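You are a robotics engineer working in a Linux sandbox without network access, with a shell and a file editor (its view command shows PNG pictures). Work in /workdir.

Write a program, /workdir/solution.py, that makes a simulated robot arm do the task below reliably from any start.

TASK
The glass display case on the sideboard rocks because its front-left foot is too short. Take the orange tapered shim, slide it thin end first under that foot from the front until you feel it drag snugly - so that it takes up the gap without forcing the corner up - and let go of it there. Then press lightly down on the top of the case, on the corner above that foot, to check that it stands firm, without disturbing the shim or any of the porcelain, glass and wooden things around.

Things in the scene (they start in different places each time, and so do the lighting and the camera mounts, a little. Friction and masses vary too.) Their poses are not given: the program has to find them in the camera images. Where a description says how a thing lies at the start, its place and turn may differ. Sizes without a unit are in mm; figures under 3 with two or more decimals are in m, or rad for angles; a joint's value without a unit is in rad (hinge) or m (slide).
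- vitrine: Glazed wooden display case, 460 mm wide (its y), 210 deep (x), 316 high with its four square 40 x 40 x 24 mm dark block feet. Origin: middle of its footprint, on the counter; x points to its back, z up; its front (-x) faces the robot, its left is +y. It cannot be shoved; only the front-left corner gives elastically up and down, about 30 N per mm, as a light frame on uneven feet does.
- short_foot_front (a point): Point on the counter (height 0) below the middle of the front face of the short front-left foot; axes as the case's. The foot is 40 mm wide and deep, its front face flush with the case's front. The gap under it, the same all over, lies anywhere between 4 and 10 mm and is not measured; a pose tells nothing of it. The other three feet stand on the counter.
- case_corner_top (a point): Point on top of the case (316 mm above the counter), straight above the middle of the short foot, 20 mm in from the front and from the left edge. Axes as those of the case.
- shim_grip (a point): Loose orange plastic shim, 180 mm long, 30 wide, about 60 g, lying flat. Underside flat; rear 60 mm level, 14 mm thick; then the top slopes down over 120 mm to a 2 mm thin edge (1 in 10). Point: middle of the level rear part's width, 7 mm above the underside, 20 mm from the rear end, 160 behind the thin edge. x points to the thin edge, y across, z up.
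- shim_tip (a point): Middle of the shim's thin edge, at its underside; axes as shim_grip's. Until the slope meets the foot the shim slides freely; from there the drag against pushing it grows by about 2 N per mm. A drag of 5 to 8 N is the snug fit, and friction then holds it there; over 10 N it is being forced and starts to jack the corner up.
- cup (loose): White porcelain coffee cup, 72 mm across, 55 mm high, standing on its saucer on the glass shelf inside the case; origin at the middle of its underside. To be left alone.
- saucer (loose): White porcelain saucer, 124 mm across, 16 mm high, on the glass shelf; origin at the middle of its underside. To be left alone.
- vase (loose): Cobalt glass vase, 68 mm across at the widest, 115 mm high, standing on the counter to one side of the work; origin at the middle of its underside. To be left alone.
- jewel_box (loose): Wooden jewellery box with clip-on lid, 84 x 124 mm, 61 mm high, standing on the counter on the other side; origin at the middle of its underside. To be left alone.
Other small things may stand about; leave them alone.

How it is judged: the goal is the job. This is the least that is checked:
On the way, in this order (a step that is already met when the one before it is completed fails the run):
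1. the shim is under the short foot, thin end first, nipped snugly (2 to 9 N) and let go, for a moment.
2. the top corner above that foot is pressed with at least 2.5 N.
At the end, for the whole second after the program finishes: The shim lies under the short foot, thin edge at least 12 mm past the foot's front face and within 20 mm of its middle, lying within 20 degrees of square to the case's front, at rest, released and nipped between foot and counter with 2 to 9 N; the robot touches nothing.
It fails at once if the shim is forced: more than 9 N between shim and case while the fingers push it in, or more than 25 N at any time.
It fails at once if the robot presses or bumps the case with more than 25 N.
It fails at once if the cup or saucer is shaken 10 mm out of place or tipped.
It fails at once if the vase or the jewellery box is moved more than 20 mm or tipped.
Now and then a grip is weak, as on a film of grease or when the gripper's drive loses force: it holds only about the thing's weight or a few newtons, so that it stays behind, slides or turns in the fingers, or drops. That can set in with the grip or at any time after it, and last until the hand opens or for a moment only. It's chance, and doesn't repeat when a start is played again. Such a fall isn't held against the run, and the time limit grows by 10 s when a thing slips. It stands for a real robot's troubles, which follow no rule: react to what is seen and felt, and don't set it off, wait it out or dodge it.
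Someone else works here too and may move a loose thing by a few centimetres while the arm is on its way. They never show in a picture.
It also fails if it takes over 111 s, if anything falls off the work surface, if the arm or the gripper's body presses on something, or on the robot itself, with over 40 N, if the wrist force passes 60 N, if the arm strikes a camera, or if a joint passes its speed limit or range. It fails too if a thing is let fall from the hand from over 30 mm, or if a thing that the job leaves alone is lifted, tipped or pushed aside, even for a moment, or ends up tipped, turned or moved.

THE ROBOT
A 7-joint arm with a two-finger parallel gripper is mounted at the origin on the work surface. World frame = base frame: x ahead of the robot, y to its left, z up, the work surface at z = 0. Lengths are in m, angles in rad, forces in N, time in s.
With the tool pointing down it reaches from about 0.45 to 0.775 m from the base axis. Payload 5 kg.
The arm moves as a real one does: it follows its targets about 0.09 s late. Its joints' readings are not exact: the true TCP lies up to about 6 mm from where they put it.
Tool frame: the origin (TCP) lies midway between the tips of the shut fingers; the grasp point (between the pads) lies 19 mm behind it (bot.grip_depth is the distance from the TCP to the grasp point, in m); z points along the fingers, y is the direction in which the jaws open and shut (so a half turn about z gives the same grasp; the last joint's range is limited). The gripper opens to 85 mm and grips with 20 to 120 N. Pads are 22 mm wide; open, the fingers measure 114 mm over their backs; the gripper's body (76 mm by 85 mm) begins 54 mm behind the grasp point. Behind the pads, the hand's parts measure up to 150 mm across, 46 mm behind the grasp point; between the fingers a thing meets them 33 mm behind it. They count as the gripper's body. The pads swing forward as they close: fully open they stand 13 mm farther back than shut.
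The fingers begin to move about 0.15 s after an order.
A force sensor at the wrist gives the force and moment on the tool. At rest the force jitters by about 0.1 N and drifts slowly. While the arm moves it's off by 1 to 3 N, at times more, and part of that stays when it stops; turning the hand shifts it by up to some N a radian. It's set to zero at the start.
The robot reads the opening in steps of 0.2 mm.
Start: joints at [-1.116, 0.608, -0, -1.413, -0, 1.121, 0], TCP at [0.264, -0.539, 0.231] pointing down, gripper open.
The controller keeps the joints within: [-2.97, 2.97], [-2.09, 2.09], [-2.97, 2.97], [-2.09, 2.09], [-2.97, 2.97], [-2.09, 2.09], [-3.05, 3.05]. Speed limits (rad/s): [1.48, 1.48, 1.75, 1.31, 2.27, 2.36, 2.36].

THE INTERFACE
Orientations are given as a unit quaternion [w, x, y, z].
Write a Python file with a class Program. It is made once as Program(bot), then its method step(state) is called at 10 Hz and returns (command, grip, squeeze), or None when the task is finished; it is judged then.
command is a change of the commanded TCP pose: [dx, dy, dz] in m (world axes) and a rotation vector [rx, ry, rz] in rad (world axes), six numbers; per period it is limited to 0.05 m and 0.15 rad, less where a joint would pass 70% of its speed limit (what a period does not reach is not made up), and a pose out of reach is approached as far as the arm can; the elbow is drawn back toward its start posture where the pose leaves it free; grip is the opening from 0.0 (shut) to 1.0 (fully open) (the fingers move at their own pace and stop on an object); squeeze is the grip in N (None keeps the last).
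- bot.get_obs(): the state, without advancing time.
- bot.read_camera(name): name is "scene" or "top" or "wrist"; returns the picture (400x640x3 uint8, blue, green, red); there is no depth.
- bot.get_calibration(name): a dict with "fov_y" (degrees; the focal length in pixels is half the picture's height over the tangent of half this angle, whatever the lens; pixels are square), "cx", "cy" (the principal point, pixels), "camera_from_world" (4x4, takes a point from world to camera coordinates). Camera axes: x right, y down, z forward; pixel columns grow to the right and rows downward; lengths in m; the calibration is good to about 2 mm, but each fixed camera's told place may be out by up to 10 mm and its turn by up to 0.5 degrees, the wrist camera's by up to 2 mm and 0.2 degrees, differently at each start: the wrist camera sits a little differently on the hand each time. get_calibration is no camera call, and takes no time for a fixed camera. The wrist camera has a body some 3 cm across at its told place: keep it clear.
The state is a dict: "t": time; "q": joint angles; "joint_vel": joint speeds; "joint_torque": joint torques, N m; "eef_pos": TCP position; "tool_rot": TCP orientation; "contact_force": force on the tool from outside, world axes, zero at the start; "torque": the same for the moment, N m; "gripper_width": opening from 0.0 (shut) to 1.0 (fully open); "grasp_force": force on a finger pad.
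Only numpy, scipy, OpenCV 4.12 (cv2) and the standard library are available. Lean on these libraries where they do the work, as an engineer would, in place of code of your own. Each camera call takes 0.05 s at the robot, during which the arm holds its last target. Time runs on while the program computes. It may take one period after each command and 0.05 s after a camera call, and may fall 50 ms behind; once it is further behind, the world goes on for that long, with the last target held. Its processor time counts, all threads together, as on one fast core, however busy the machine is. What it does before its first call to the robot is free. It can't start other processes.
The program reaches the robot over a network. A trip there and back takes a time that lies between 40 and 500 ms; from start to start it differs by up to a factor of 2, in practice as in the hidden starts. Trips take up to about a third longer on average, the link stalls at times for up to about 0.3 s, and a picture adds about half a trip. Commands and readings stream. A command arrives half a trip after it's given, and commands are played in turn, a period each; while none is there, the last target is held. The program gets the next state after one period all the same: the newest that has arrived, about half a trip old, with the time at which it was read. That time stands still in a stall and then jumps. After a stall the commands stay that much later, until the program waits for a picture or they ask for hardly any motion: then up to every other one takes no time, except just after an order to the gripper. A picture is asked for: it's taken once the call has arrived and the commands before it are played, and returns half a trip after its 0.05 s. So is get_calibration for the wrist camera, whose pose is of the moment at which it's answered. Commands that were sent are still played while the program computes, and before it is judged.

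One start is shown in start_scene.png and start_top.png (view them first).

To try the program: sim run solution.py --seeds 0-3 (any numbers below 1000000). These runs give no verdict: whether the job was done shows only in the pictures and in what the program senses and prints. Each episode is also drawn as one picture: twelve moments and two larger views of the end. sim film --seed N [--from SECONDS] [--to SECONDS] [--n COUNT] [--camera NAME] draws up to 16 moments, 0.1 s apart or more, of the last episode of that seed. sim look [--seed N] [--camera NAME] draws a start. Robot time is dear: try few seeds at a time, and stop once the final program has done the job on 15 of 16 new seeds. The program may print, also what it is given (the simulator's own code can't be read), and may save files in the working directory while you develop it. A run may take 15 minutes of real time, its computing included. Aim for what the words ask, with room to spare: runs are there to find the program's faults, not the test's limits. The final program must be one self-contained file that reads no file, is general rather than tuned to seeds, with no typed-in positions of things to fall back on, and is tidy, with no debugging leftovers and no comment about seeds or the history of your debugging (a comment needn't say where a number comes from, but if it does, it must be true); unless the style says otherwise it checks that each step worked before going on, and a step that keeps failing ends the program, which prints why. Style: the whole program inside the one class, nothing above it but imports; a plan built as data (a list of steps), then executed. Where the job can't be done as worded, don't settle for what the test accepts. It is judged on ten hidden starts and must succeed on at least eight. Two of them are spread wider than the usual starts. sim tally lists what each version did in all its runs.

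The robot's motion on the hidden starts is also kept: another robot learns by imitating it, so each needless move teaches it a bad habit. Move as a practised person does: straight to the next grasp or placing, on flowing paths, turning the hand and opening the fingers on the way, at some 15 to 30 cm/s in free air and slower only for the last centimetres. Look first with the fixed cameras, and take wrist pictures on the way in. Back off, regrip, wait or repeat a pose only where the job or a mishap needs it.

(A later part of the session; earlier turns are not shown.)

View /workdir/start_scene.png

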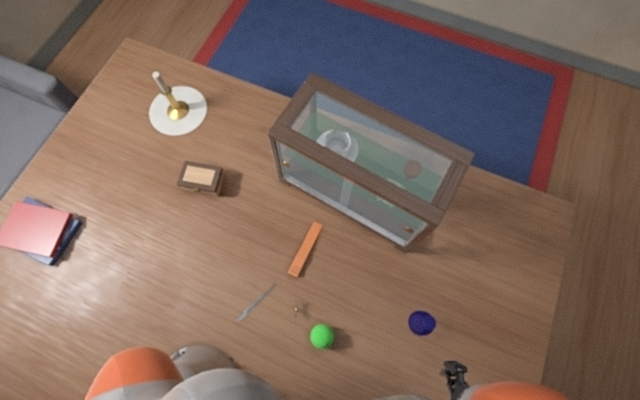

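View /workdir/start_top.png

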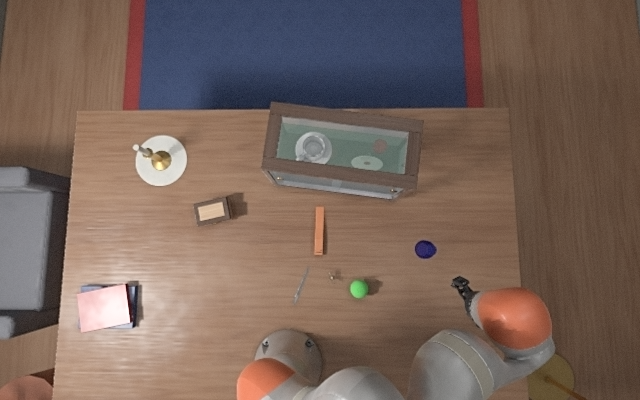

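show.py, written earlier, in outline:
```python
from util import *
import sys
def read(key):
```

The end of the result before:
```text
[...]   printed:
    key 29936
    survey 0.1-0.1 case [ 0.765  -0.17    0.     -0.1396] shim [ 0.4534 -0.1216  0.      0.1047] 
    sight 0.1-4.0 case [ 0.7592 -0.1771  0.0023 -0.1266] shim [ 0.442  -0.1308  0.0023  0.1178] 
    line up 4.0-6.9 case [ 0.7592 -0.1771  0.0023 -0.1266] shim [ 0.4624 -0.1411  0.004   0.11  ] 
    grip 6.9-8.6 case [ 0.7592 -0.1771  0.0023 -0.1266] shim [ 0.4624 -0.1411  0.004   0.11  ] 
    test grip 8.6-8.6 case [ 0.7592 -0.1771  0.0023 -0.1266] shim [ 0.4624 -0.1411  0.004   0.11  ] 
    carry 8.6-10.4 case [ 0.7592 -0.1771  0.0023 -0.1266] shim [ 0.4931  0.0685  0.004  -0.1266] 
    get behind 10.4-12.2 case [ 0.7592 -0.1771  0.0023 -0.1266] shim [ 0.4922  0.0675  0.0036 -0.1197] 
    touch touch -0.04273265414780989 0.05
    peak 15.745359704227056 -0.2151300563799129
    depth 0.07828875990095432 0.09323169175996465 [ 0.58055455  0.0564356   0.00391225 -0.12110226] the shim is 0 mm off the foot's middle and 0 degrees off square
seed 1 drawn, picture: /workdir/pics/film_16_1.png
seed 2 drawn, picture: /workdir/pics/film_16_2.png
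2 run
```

```bash
cd /workdir; python3 show.py 87865 slide,hold,back | tail -75;python3 show.py 87865 press | tail -12; python3 show.py 29936 slide,hold,back | tail -62; python3 show.py 29936 press | tail -22; python3 -c "
from show import *
o=[]
for k in ('87865','29936'):
    L=[l for l in read(k)[0] if l[0]=='slide'];x=np.array([l[2]['eef_pos'][0] for l in L])*1e3;F=np.array([l[2]['contact_force'] for l in L])
    o.append(plot([(x,-F[:,0]),(x,F[:,1]),(x,F[:,2])],1400,350))
cv2.imwrite('pics/b.png',np.vstack(o))"
```

View /workdir/pics/b.png

View /workdir/pics/film_16_2.png

View /workdir/pics/a.png

```text
205 slide 22.57 [471.72 154.69   9.99] 0.05 [-0.93  0.11 -0.01] [-0.5  1.2  0.7] 9.0 0 -1.88
206 slide 22.68 [472.02 154.65   9.99] 0.05 [-0.93  0.11 -0.01] [-0.3  0.9  0.9] 9.0 0 -1.88
207 slide 22.77 [472.31 154.62   9.99] 0.05 [-0.92  0.11 -0.  ] [-0.1  1.   0.7] 9.0 0 -1.88
208 slide 22.88 [472.61 154.58   9.99] 0.05 [-0.93  0.11 -0.01] [-0.1  1.1  0.9] 9.0 0 -1.87
209 slide 22.98 [472.91 154.54   9.99] 0.05 [-0.93  0.11 -0.01] [-0.3  0.8  0.5] 9.0 0 -1.87
210 slide 23.07 [473.21 154.5    9.99] 0.05 [-0.93  0.11 -0.  ] [-0.4  1.5  1. ] 9.0 0 -1.87
211 slide 23.18 [473.5  154.47   9.99] 0.05 [-0.92  0.1  -0.  ] [-0.3  1.1  0.7] 9.0 0 -1.87
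212 slide 23.27 [473.8  154.43   9.99] 0.05 [-0.93  0.11 -0.  ] [-0.5  0.9  0.8] 9.0 0 -1.87
213 slide 23.37 [474.1  154.39   9.99] 0.05 [-0.95  0.11 -0.  ] [-0.3  0.7  0.7] 9.0 0 -1.87
214 slide 23.47 [474.4  154.36   9.99] 0.05 [-0.95  0.11 -0.  ] [-0.3  0.9  0.9] 9.0 0 -1.87
215 slide 23.57 [474.7  154.32   9.99] 0.05 [-0.93  0.11 -0.01] [-0.1  1.   0.7] 9.0 0 -1.87
216 slide 23.68 [474.99 154.28   9.99] 0.05 [-0.92  0.1  -0.  ] [-0.5  0.8  0.7] 9.0 0 -1.87
217 slide 23.77 [475.29 154.24   9.99] 0.05 [-0.93  0.1  -0.01] [-0.2  1.   0.7] 9.0 0 -1.87
218 slide 23.88 [475.59 154.21   9.99] 0.05 [-0.93  0.11 -0.01] [-0.1  1.   0.6] 9.0 0 -1.87
219 slide 23.98 [475.89 154.17   9.99] 0.05 [-0.92  0.1  -0.01] [0.  0.8 0.4] 9.0 0 -1.87
220 slide 24.07 [476.18 154.13   9.99] 0.05 [-0.93  0.1  -0.  ] [-0.5  0.8  0.4] 9.0 0 -1.86
221 slide 24.18 [476.48 154.1    9.99] 0.05 [-0.93  0.11 -0.  ] [-0.4  0.8  0.9] 9.0 0 -1.86
222 slide 24.27 [476.78 154.06   9.99] 0.05 [-0.92  0.11 -0.  ] [-0.4  0.8  0.8] 9.0 0 -1.86
223 slide 24.38 [477.08 154.02   9.99] 0.05 [-0.93  0.1  -0.  ] [-0.4  0.9  0.6] 9.0 0 -1.86
224 slide 24.48 [477.37 153.98   9.99] 0.05 [-0.93  0.1  -0.  ] [-0.4  0.6  0.3] 9.0 0 -1.86
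225 slide 24.57 [477.67 153.95   9.99] 0.05 [-0.95  0.11 -0.  ] [-0.5  0.8  0.4] 9.0 0 -1.86
226 slide 24.68 [477.97 153.91   9.99] 0.05 [-0.92  0.1  -0.  ] [-0.3  1.   0.3] 9.0 0 -1.86
227 slide 24.77 [478.27 153.87   9.99] 0.05 [-0.92  0.1  -0.  ] [0.  0.9 0.6] 9.0 0 -1.86
228 slide 24.88 [478.57 153.84   9.99] 0.05 [-0.93  0.11 -0.  ] [-0.5  0.8  0.5] 9.0 0 -1.86
229 slide 24.97 [478.86 153.8    9.99] 0.05 [-0.95  0.11 -0.  ] [-0.2  0.8  0.4] 9.0 0 -1.86
230 slide 25.07 [479.16 153.76   9.99] 0.05 [-0.93  0.11 -0.  ] [-0.   0.8  0.6] 9.0 0 -1.86
231 slide 25.18 [479.46 153.72   9.99] 0.05 [-0.93  0.11 -0.  ] [0.1 1.  0.8] 9.0 0 -1.86
232 slide 25.27 [479.76 153.69   9.99] 0.05 [-0.93  0.1  -0.01] [-0.2  0.9  0.9] 9.0 0 -1.86
233 slide 25.37 [480.05 153.65   9.99] 0.05 [-0.95  0.11 -0.01] [-0.4  0.8  0.5] 9.0 0 -1.85
234 slide 25.48 [480.35 153.61   9.99] 0.05 [-0.93  0.1  -0.  ] [-0.1  1.1  0.6] 9.0 0 -1.85
235 slide 25.57 [480.65 153.58   9.99] 0.05 [-0.93  0.1  -0.  ] [-0.3  0.9  0.5] 9.0 0 -1.85
236 slide 25.68 [480.95 153.54   9.99] 0.05 [-0.93  0.11 -0.  ] [-0.2  0.9  0.4] 9.0 0 -1.85
237 slide 25.77 [481.24 153.5    9.99] 0.05 [-0.93  0.1  -0.  ] [-0.1  1.   0.7] 9.0 0 -1.85
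238 slide 25.88 [481.54 153.46   9.99] 0.05 [-0.93  0.1  -0.  ] [0.  1.3 0.5] 9.0 0 -1.85
239 slide 25.98 [481.84 153.43   9.99] 0.05 [-0.92  0.11 -0.  ] [-0.1  1.1  0.1] 9.0 0 -1.85
240 slide 26.07 [482.14 153.39   9.99] 0.05 [-0.93  0.1  -0.  ] [0.1 0.6 0.6] 9.0 0 -1.85
241 slide 26.18 [482.44 153.35   9.99] 0.05 [-0.93  0.1  -0.01] [-0.3  0.9  0.3] 9.0 0 -1.85
242 slide 26.27 [482.73 153.32   9.99] 0.05 [-0.93  0.1  -0.01] [0.1 0.8 0.4] 9.0 0 -1.85
243 slide 26.38 [483.03 153.28   9.99] 0.05 [-0.93  0.1  -0.  ] [-0.1  0.8  0.1] 9.0 0 -1.85
244 slide 26.48 [483.33 153.24   9.99] 0.05 [-0.93  0.1  -0.  ] [-0.2  1.   0.3] 9.0 0 -1.85
245 slide 26.57 [483.63 153.2    9.99] 0.05 [-0.93  0.1  -0.  ] [-0.3  0.5  0.3] 9.0 0 -1.84
246 slide 26.68 [483.92 153.17   9.99] 0.05 [-0.93  0.1  -0.  ] [-0.3  0.5  0.7] 9.0 0 -1.84
247 slide 26.77 [484.22 153.13   9.99] 0.05 [-0.93  0.1  -0.  ] [-0.4  0.5  0.5] 9.0 0 -1.84
248 slide 26.88 [484.52 153.09   9.99] 0.05 [-0.93  0.1  -0.  ] [-0.5  0.7  0.8] 9.0 0 -1.84
249 slide 26.98 [484.82 153.06   9.99] 0.05 [-0.93  0.1  -0.  ] [-0.4  0.7  0.3] 9.0 0 -1.84
250 slide 27.07 [485.11 153.02   9.99] 0.05 [-0.95  0.11 -0.  ] [-0.2  0.5  0.6] 9.0 0 -1.84
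251 slide 27.18 [485.41 152.98   9.99] 0.05 [-0.93  0.1  -0.  ] [-0.2  0.5  0.5] 9.0 0 -1.84
252 slide 27.27 [485.71 152.94   9.99] 0.05 [-0.93  0.1  -0.01] [-0.   0.7  0.2] 9.0 0 -1.84
253 slide 27.38 [486.01 152.91  10.  ] 0.05 [-0.93  0.1  -0.01] [-0.4  0.7  0.2] 9.0 0 -1.84
254 slide 27.48 [486.31 152.87  10.  ] 0.05 [-0.92  0.1  -0.02] [-0.3  0.8  0.4] 9.0 0 -1.84
255 slide 27.57 [486.6  152.83  10.01] 0.05 [-0.92  0.11 -0.02] [-0.2  0.8  0.3] 9.0 0 -1.84
256 slide 27.67 [486.9  152.8   10.01] 0.05 [-0.94  0.12 -0.02] [-0.3  0.6  0.4] 9.0 0 -1.84
257 slide 27.77 [487.2  152.76  10.02] 0.05 [-0.93  0.12 -0.02] [-0.3  0.7  0.3] 9.0 0 -1.84
258 slide 27.87 [487.5  152.72  10.02] 0.05 [-0.94  0.11 -0.02] [-0.3  0.9 -0.1] 9.0 0 -1.84
259 slide 27.98 [487.79 152.68  10.03] 0.05 [-0.92  0.1  -0.02] [-0.2  0.9 -0. ] 9.0 0 -1.83
260 slide 28.07 [488.09 152.65  10.03] 0.05 [-0.92  0.1  -0.03] [ 0.3  0.7 -0.2] 9.0 0 -1.83
261 slide 28.18 [488.39 152.61  10.04] 0.05 [-0.93  0.1  -0.03] [ 0.1  0.6 -0.3] 9.0 0 -1.83
262 slide 28.27 [488.69 152.57  10.04] 0.05 [-0.97  0.09 -0.04] [-0.3  0.5 -0.3] 9.0 0 -1.83
263 slide 28.38 [488.98 152.54  10.05] 0.06 [-1.02  0.09 -0.05] [-0.8  0.8 -0.3] 9.0 1 -1.83
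264 slide 28.48 [489.28 152.5   10.05] 0.06 [-1.08  0.09 -0.07] [-1.4  0.8  0.3] 9.0 1 -1.83
265 slide 28.57 [489.58 152.46  10.05] 0.06 [-1.15  0.09 -0.08] [-2.4  0.8  0.6] 9.0 2 -1.83
266 slide 28.68 [489.88 152.42  10.06] 0.06 [-1.23  0.09 -0.1 ] [-3.4  1.1  0.9] 9.0 2 -1.83
267 slide 28.77 [490.18 152.39  10.06] 0.06 [-1.32  0.1  -0.11] [-4.5  0.9  1.4] 9.0 2 -1.83
268 hold 28.88 [490.18 152.39  10.06] 0.06 [-1.11  0.06 -0.12] [-5.6  1.4  2. ] 9.0 3 -1.83
269 hold 28.98 [490.18 152.39  10.06] 0.06 [-0.91  0.03 -0.14] [-6.5  1.7  3. ] 9.0 4 -1.83
270 hold 29.07 [490.18 152.39  10.06] 0.06 [-0.76  0.   -0.14] [-7.3  2.1  3.6] 9.0 4 -1.83
271 hold 29.18 [490.18 152.39  10.06] 0.06 [-0.76  0.   -0.15] [-8.   1.9  4. ] 9.0 4 -1.83
272 hold 29.27 [490.18 152.39  10.06] 0.06 [-0.76  0.   -0.15] [-7.7  1.7  4. ] 9.0 4 -1.83
273 hold 29.38 [490.18 152.39  10.06] 0.06 [-0.76 -0.   -0.15] [-7.7  2.2  3.8] 9.0 4 -1.83
274 hold 29.48 [490.18 152.39  10.06] 0.06 [-0.76  0.   -0.15] [-7.9  2.1  3.7] 9.0 4 -1.83
275 hold 29.57 [490.18 152.39  10.06] 0.06 [-0.76  0.   -0.15] [-7.6  1.8  3.8] 9.0 4 -1.83
276 hold 29.67 [490.18 152.39  10.06] 0.06 [-0.76  0.   -0.15] [-7.6  2.1  3.8] 9.0 4 -1.83
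277 hold 29.77 [490.18 152.39  10.06] 0.06 [-0.76  0.   -0.15] [-7.9  2.1  3.8] 9.0 4 -1.83
278 back 30.31 [535.   147.08  11.08] 0.12 [-45.56   5.31  -1.16] [-7.7  1.8  3.7] 9.0 4 -1.83
279 back 30.41 [534.85 147.1   11.07] 0.12 [-45.41   5.29  -1.16] [-7.5  1.9  3.7] 9.0 4 -1.83
381 slide 40.68 [559.27  59.41  10.2 ] 0.1 [-0.92  0.1  -0.02] [-0.4  0.2 -0.4] 9.0 0 -1.72
382 slide 40.77 [559.57  59.37  10.2 ] 0.1 [-0.95  0.1  -0.03] [-0.5  0.1 -0.5] 9.0 0 -1.72
383 slide 40.88 [559.87  59.34  10.21] 0.1 [-0.95  0.1  -0.02] [-0.4  0.2 -0.4] 9.0 0 -1.72
384 slide 40.98 [560.16  59.3   10.21] 0.1 [-0.92  0.1  -0.02] [-0.3  0.3 -0.4] 9.0 0 -1.72
385 slide 41.08 [560.46  59.27  10.22] 0.1 [-0.92  0.1  -0.03] [-0.2  0.  -0.4] 9.0 0 -1.72
386 slide 41.18 [560.76  59.23  10.22] 0.1 [-0.92  0.1  -0.02] [-0.5  0.1 -0.4] 9.0 0 -1.72
387 slide 41.28 [561.06  59.19  10.23] 0.1 [-0.92  0.1  -0.02] [-0.2 -0.  -0.3] 9.0 0 -1.72
388 slide 41.38 [561.36  59.16  10.23] 0.1 [-0.95  0.1  -0.03] [-0.7  0.1 -0.5] 9.0 0 -1.72
389 slide 41.48 [561.65  59.12  10.24] 0.11 [-0.94  0.1  -0.02] [-0.5  0.4 -0.5] 9.0 0 -1.72
390 slide 41.58 [561.95  59.09  10.24] 0.11 [-0.92  0.1  -0.02] [-0.1  0.1 -0.6] 9.0 0 -1.72
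391 slide 41.67 [562.25  59.05  10.25] 0.11 [-0.95  0.1  -0.02] [-0.3  0.1 -0.4] 9.0 0 -1.72
392 slide 41.78 [562.55  59.02  10.25] 0.11 [-0.92  0.1  -0.02] [-0.6  0.  -0.6] 9.0 0 -1.72
393 slide 41.88 [562.85  58.98  10.26] 0.11 [-0.92  0.1  -0.03] [-0.8 -0.5 -0.9] 9.0 0 -1.71
394 slide 41.98 [563.14  58.94  10.26] 0.11 [-0.92  0.1  -0.02] [-0.9  0.2 -0.6] 9.0 0 -1.71
395 slide 42.08 [563.44  58.91  10.27] 0.11 [-0.92  0.1  -0.02] [-0.5  0.  -0.3] 9.0 0 -1.71
396 slide 42.18 [563.74  58.87  10.27] 0.11 [-0.92  0.1  -0.02] [-0.4  0.3 -0.2] 9.0 0 -1.71
397 slide 42.28 [564.04  58.84  10.28] 0.11 [-0.92  0.1  -0.02] [-0.8  0.4  0.3] 9.0 0 -1.71
398 slide 42.38 [564.33  58.8   10.28] 0.11 [-0.92  0.1  -0.02] [-0.1  0.   0.3] 9.0 0 -1.71
399 slide 42.47 [564.63  58.76  10.29] 0.11 [-0.97  0.11 -0.02] [-0.3  0.1  0. ] 9.0 0 -1.71
400 slide 42.58 [564.93  58.73  10.29] 0.11 [-0.92  0.1  -0.02] [ 0.  -0.1  0.4] 9.0 0 -1.71
401 slide 42.68 [565.23  58.69  10.3 ] 0.11 [-0.92  0.1  -0.02] [-0.3 -0.1  0.1] 9.0 0 -1.71
402 slide 42.78 [565.53  58.66  10.3 ] 0.11 [-0.92  0.1  -0.02] [-0.3 -0.1 -0.1] 9.0 0 -1.71
403 slide 42.88 [565.82  58.62  10.31] 0.11 [-0.92  0.1  -0.03] [-0.4 -0.2  0. ] 9.0 0 -1.71
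404 slide 42.98 [566.12  58.59  10.31] 0.11 [-0.92  0.1  -0.03] [-0.7 -0.2 -0.1] 9.0 0 -1.71
405 slide 43.08 [566.42  58.55  10.32] 0.11 [-0.92  0.1  -0.02] [-0.6 -0.1  0.3] 9.0 0 -1.71
406 slide 43.18 [566.72  58.51  10.32] 0.11 [-0.92  0.1  -0.02] [-0.5 -0.2 -0.1] 9.0 0 -1.71
407 slide 43.28 [567.02  58.48  10.33] 0.11 [-0.92  0.1  -0.02] [-0.7 -0.3 -0.2] 9.0 0 -1.71
408 slide 43.38 [567.31  58.44  10.33] 0.11 [-0.92  0.1  -0.02] [-0.5 -0.2 -0.4] 9.0 0 -1.71
409 slide 43.48 [567.61  58.41  10.34] 0.11 [-0.95  0.1  -0.03] [-0.2  0.1 -0.1] 9.0 0 -1.71
410 slide 43.58 [567.91  58.37  10.34] 0.11 [-0.95  0.1  -0.02] [-0.4  0.  -0. ] 9.0 0 -1.71
411 slide 43.68 [568.21  58.34  10.35] 0.12 [-0.92  0.1  -0.02] [-0.4  0.1 -0.1] 9.0 0 -1.71
412 slide 43.78 [568.5   58.3   10.35] 0.12 [-0.92  0.1  -0.02] [-0.   0.2  0.1] 9.0 0 -1.7
413 slide 43.88 [568.8   58.26  10.36] 0.12 [-0.92  0.1  -0.02] [-0.2  0.1 -0.1] 9.0 0 -1.7
414 slide 43.98 [569.1   58.23  10.36] 0.12 [-0.95  0.1  -0.02] [-0.2 -0.1 -0.4] 9.0 0 -1.7
415 slide 44.08 [569.4   58.19  10.37] 0.12 [-0.92  0.1  -0.02] [ 0.1  0.1 -0.4] 9.0 0 -1.7
416 slide 44.17 [569.7   58.16  10.37] 0.12 [-0.94  0.1  -0.02] [-0.1  0.  -0.6] 9.0 0 -1.7
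417 slide 44.28 [569.99  58.12  10.38] 0.12 [-0.92  0.1  -0.02] [-0.2  0.2 -0.3] 9.0 0 -1.7
418 slide 44.38 [570.29  58.08  10.38] 0.12 [-0.92  0.1  -0.02] [-0.2  0.1 -0.4] 9.0 0 -1.7
419 slide 44.48 [570.59  58.05  10.39] 0.12 [-0.95  0.1  -0.02] [-0.5 -0.  -0.3] 9.0 0 -1.7
420 slide 44.58 [570.89  58.01  10.39] 0.12 [-0.92  0.1  -0.02] [-0.7  0.  -0.3] 9.0 0 -1.7
421 slide 44.68 [571.19  57.98  10.4 ] 0.12 [-0.92  0.1  -0.02] [-0.2  0.1 -0.3] 9.0 0 -1.7
422 slide 44.78 [571.48  57.94  10.4 ] 0.12 [-0.92  0.1  -0.02] [-0.3  0.1 -0.2] 9.0 0 -1.7
423 slide 44.88 [571.78  57.91  10.41] 0.12 [-0.92  0.1  -0.03] [-0.6 -0.   0.2] 9.0 0 -1.7
424 slide 44.98 [572.08  57.87  10.41] 0.12 [-0.92  0.1  -0.02] [-0.4 -0.1 -0.6] 9.0 0 -1.7
425 slide 45.08 [572.38  57.83  10.42] 0.12 [-0.94  0.1  -0.03] [-0.8 -0.1 -0.2] 9.0 0 -1.7
426 slide 45.18 [572.67  57.8   10.42] 0.12 [-0.98  0.1  -0.05] [-1.2  0.1 -0.2] 9.0 0 -1.7
427 slide 45.28 [572.97  57.76  10.43] 0.12 [-1.05  0.1  -0.07] [-1.8  0.3 -0.1] 9.0 1 -1.7
428 slide 45.38 [573.27  57.73  10.43] 0.12 [-1.11  0.11 -0.09] [-2.9  0.4  0.5] 9.0 1 -1.7
429 slide 45.48 [573.57  57.69  10.44] 0.12 [-1.2   0.11 -0.11] [-3.6  0.7  1.1] 9.0 2 -1.7
430 slide 45.58 [573.87  57.65  10.44] 0.12 [-1.29  0.12 -0.13] [-4.8  0.7  1.4] 9.0 2 -1.7
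431 hold 45.68 [573.87  57.65  10.44] 0.12 [-1.08  0.1  -0.15] [-5.6  0.6  2.3] 9.0 3 -1.7
432 hold 45.77 [573.87  57.65  10.44] 0.12 [-0.9   0.07 -0.16] [-7.1  0.6  3.3] 9.0 3 -1.69
433 hold 45.88 [573.87  57.65  10.44] 0.12 [-0.74  0.05 -0.18] [-8.5  1.1  4.1] 9.0 4 -1.69
434 hold 45.98 [573.87  57.65  10.44] 0.12 [-0.74  0.05 -0.19] [-8.8  1.1  4.5] 9.0 4 -1.69
435 hold 46.08 [573.87  57.65  10.44] 0.12 [-0.74  0.05 -0.18] [-8.4  1.1  4.4] 9.0 4 -1.69
436 hold 46.18 [573.87  57.65  10.44] 0.12 [-0.74  0.05 -0.18] [-8.5  1.   4.5] 9.0 4 -1.69
437 hold 46.27 [573.87  57.65  10.44] 0.12 [-0.74  0.05 -0.18] [-8.5  1.   4.4] 9.0 4 -1.69
438 hold 46.38 [573.87  57.65  10.44] 0.12 [-0.74  0.05 -0.19] [-8.4  1.1  4.5] 9.0 4 -1.69
439 hold 46.48 [573.87  57.65  10.44] 0.12 [-0.74  0.05 -0.19] [-8.6  1.2  4.3] 9.0 4 -1.69
440 hold 46.58 [573.87  57.65  10.44] 0.12 [-0.74  0.05 -0.18] [-8.6  1.1  4.5] 9.0 4 -1.69
441 back 47.06 [662.04  46.52  10.95] 0.14 [-88.91  11.18  -0.69] [-8.5  1.3  4.6] 9.0 4 -1.69
442 back 47.16 [661.89  46.54  10.95] 0.14 [-88.76  11.17  -0.69] [-8.6  1.   4.4] 9.0 4 -1.69
```

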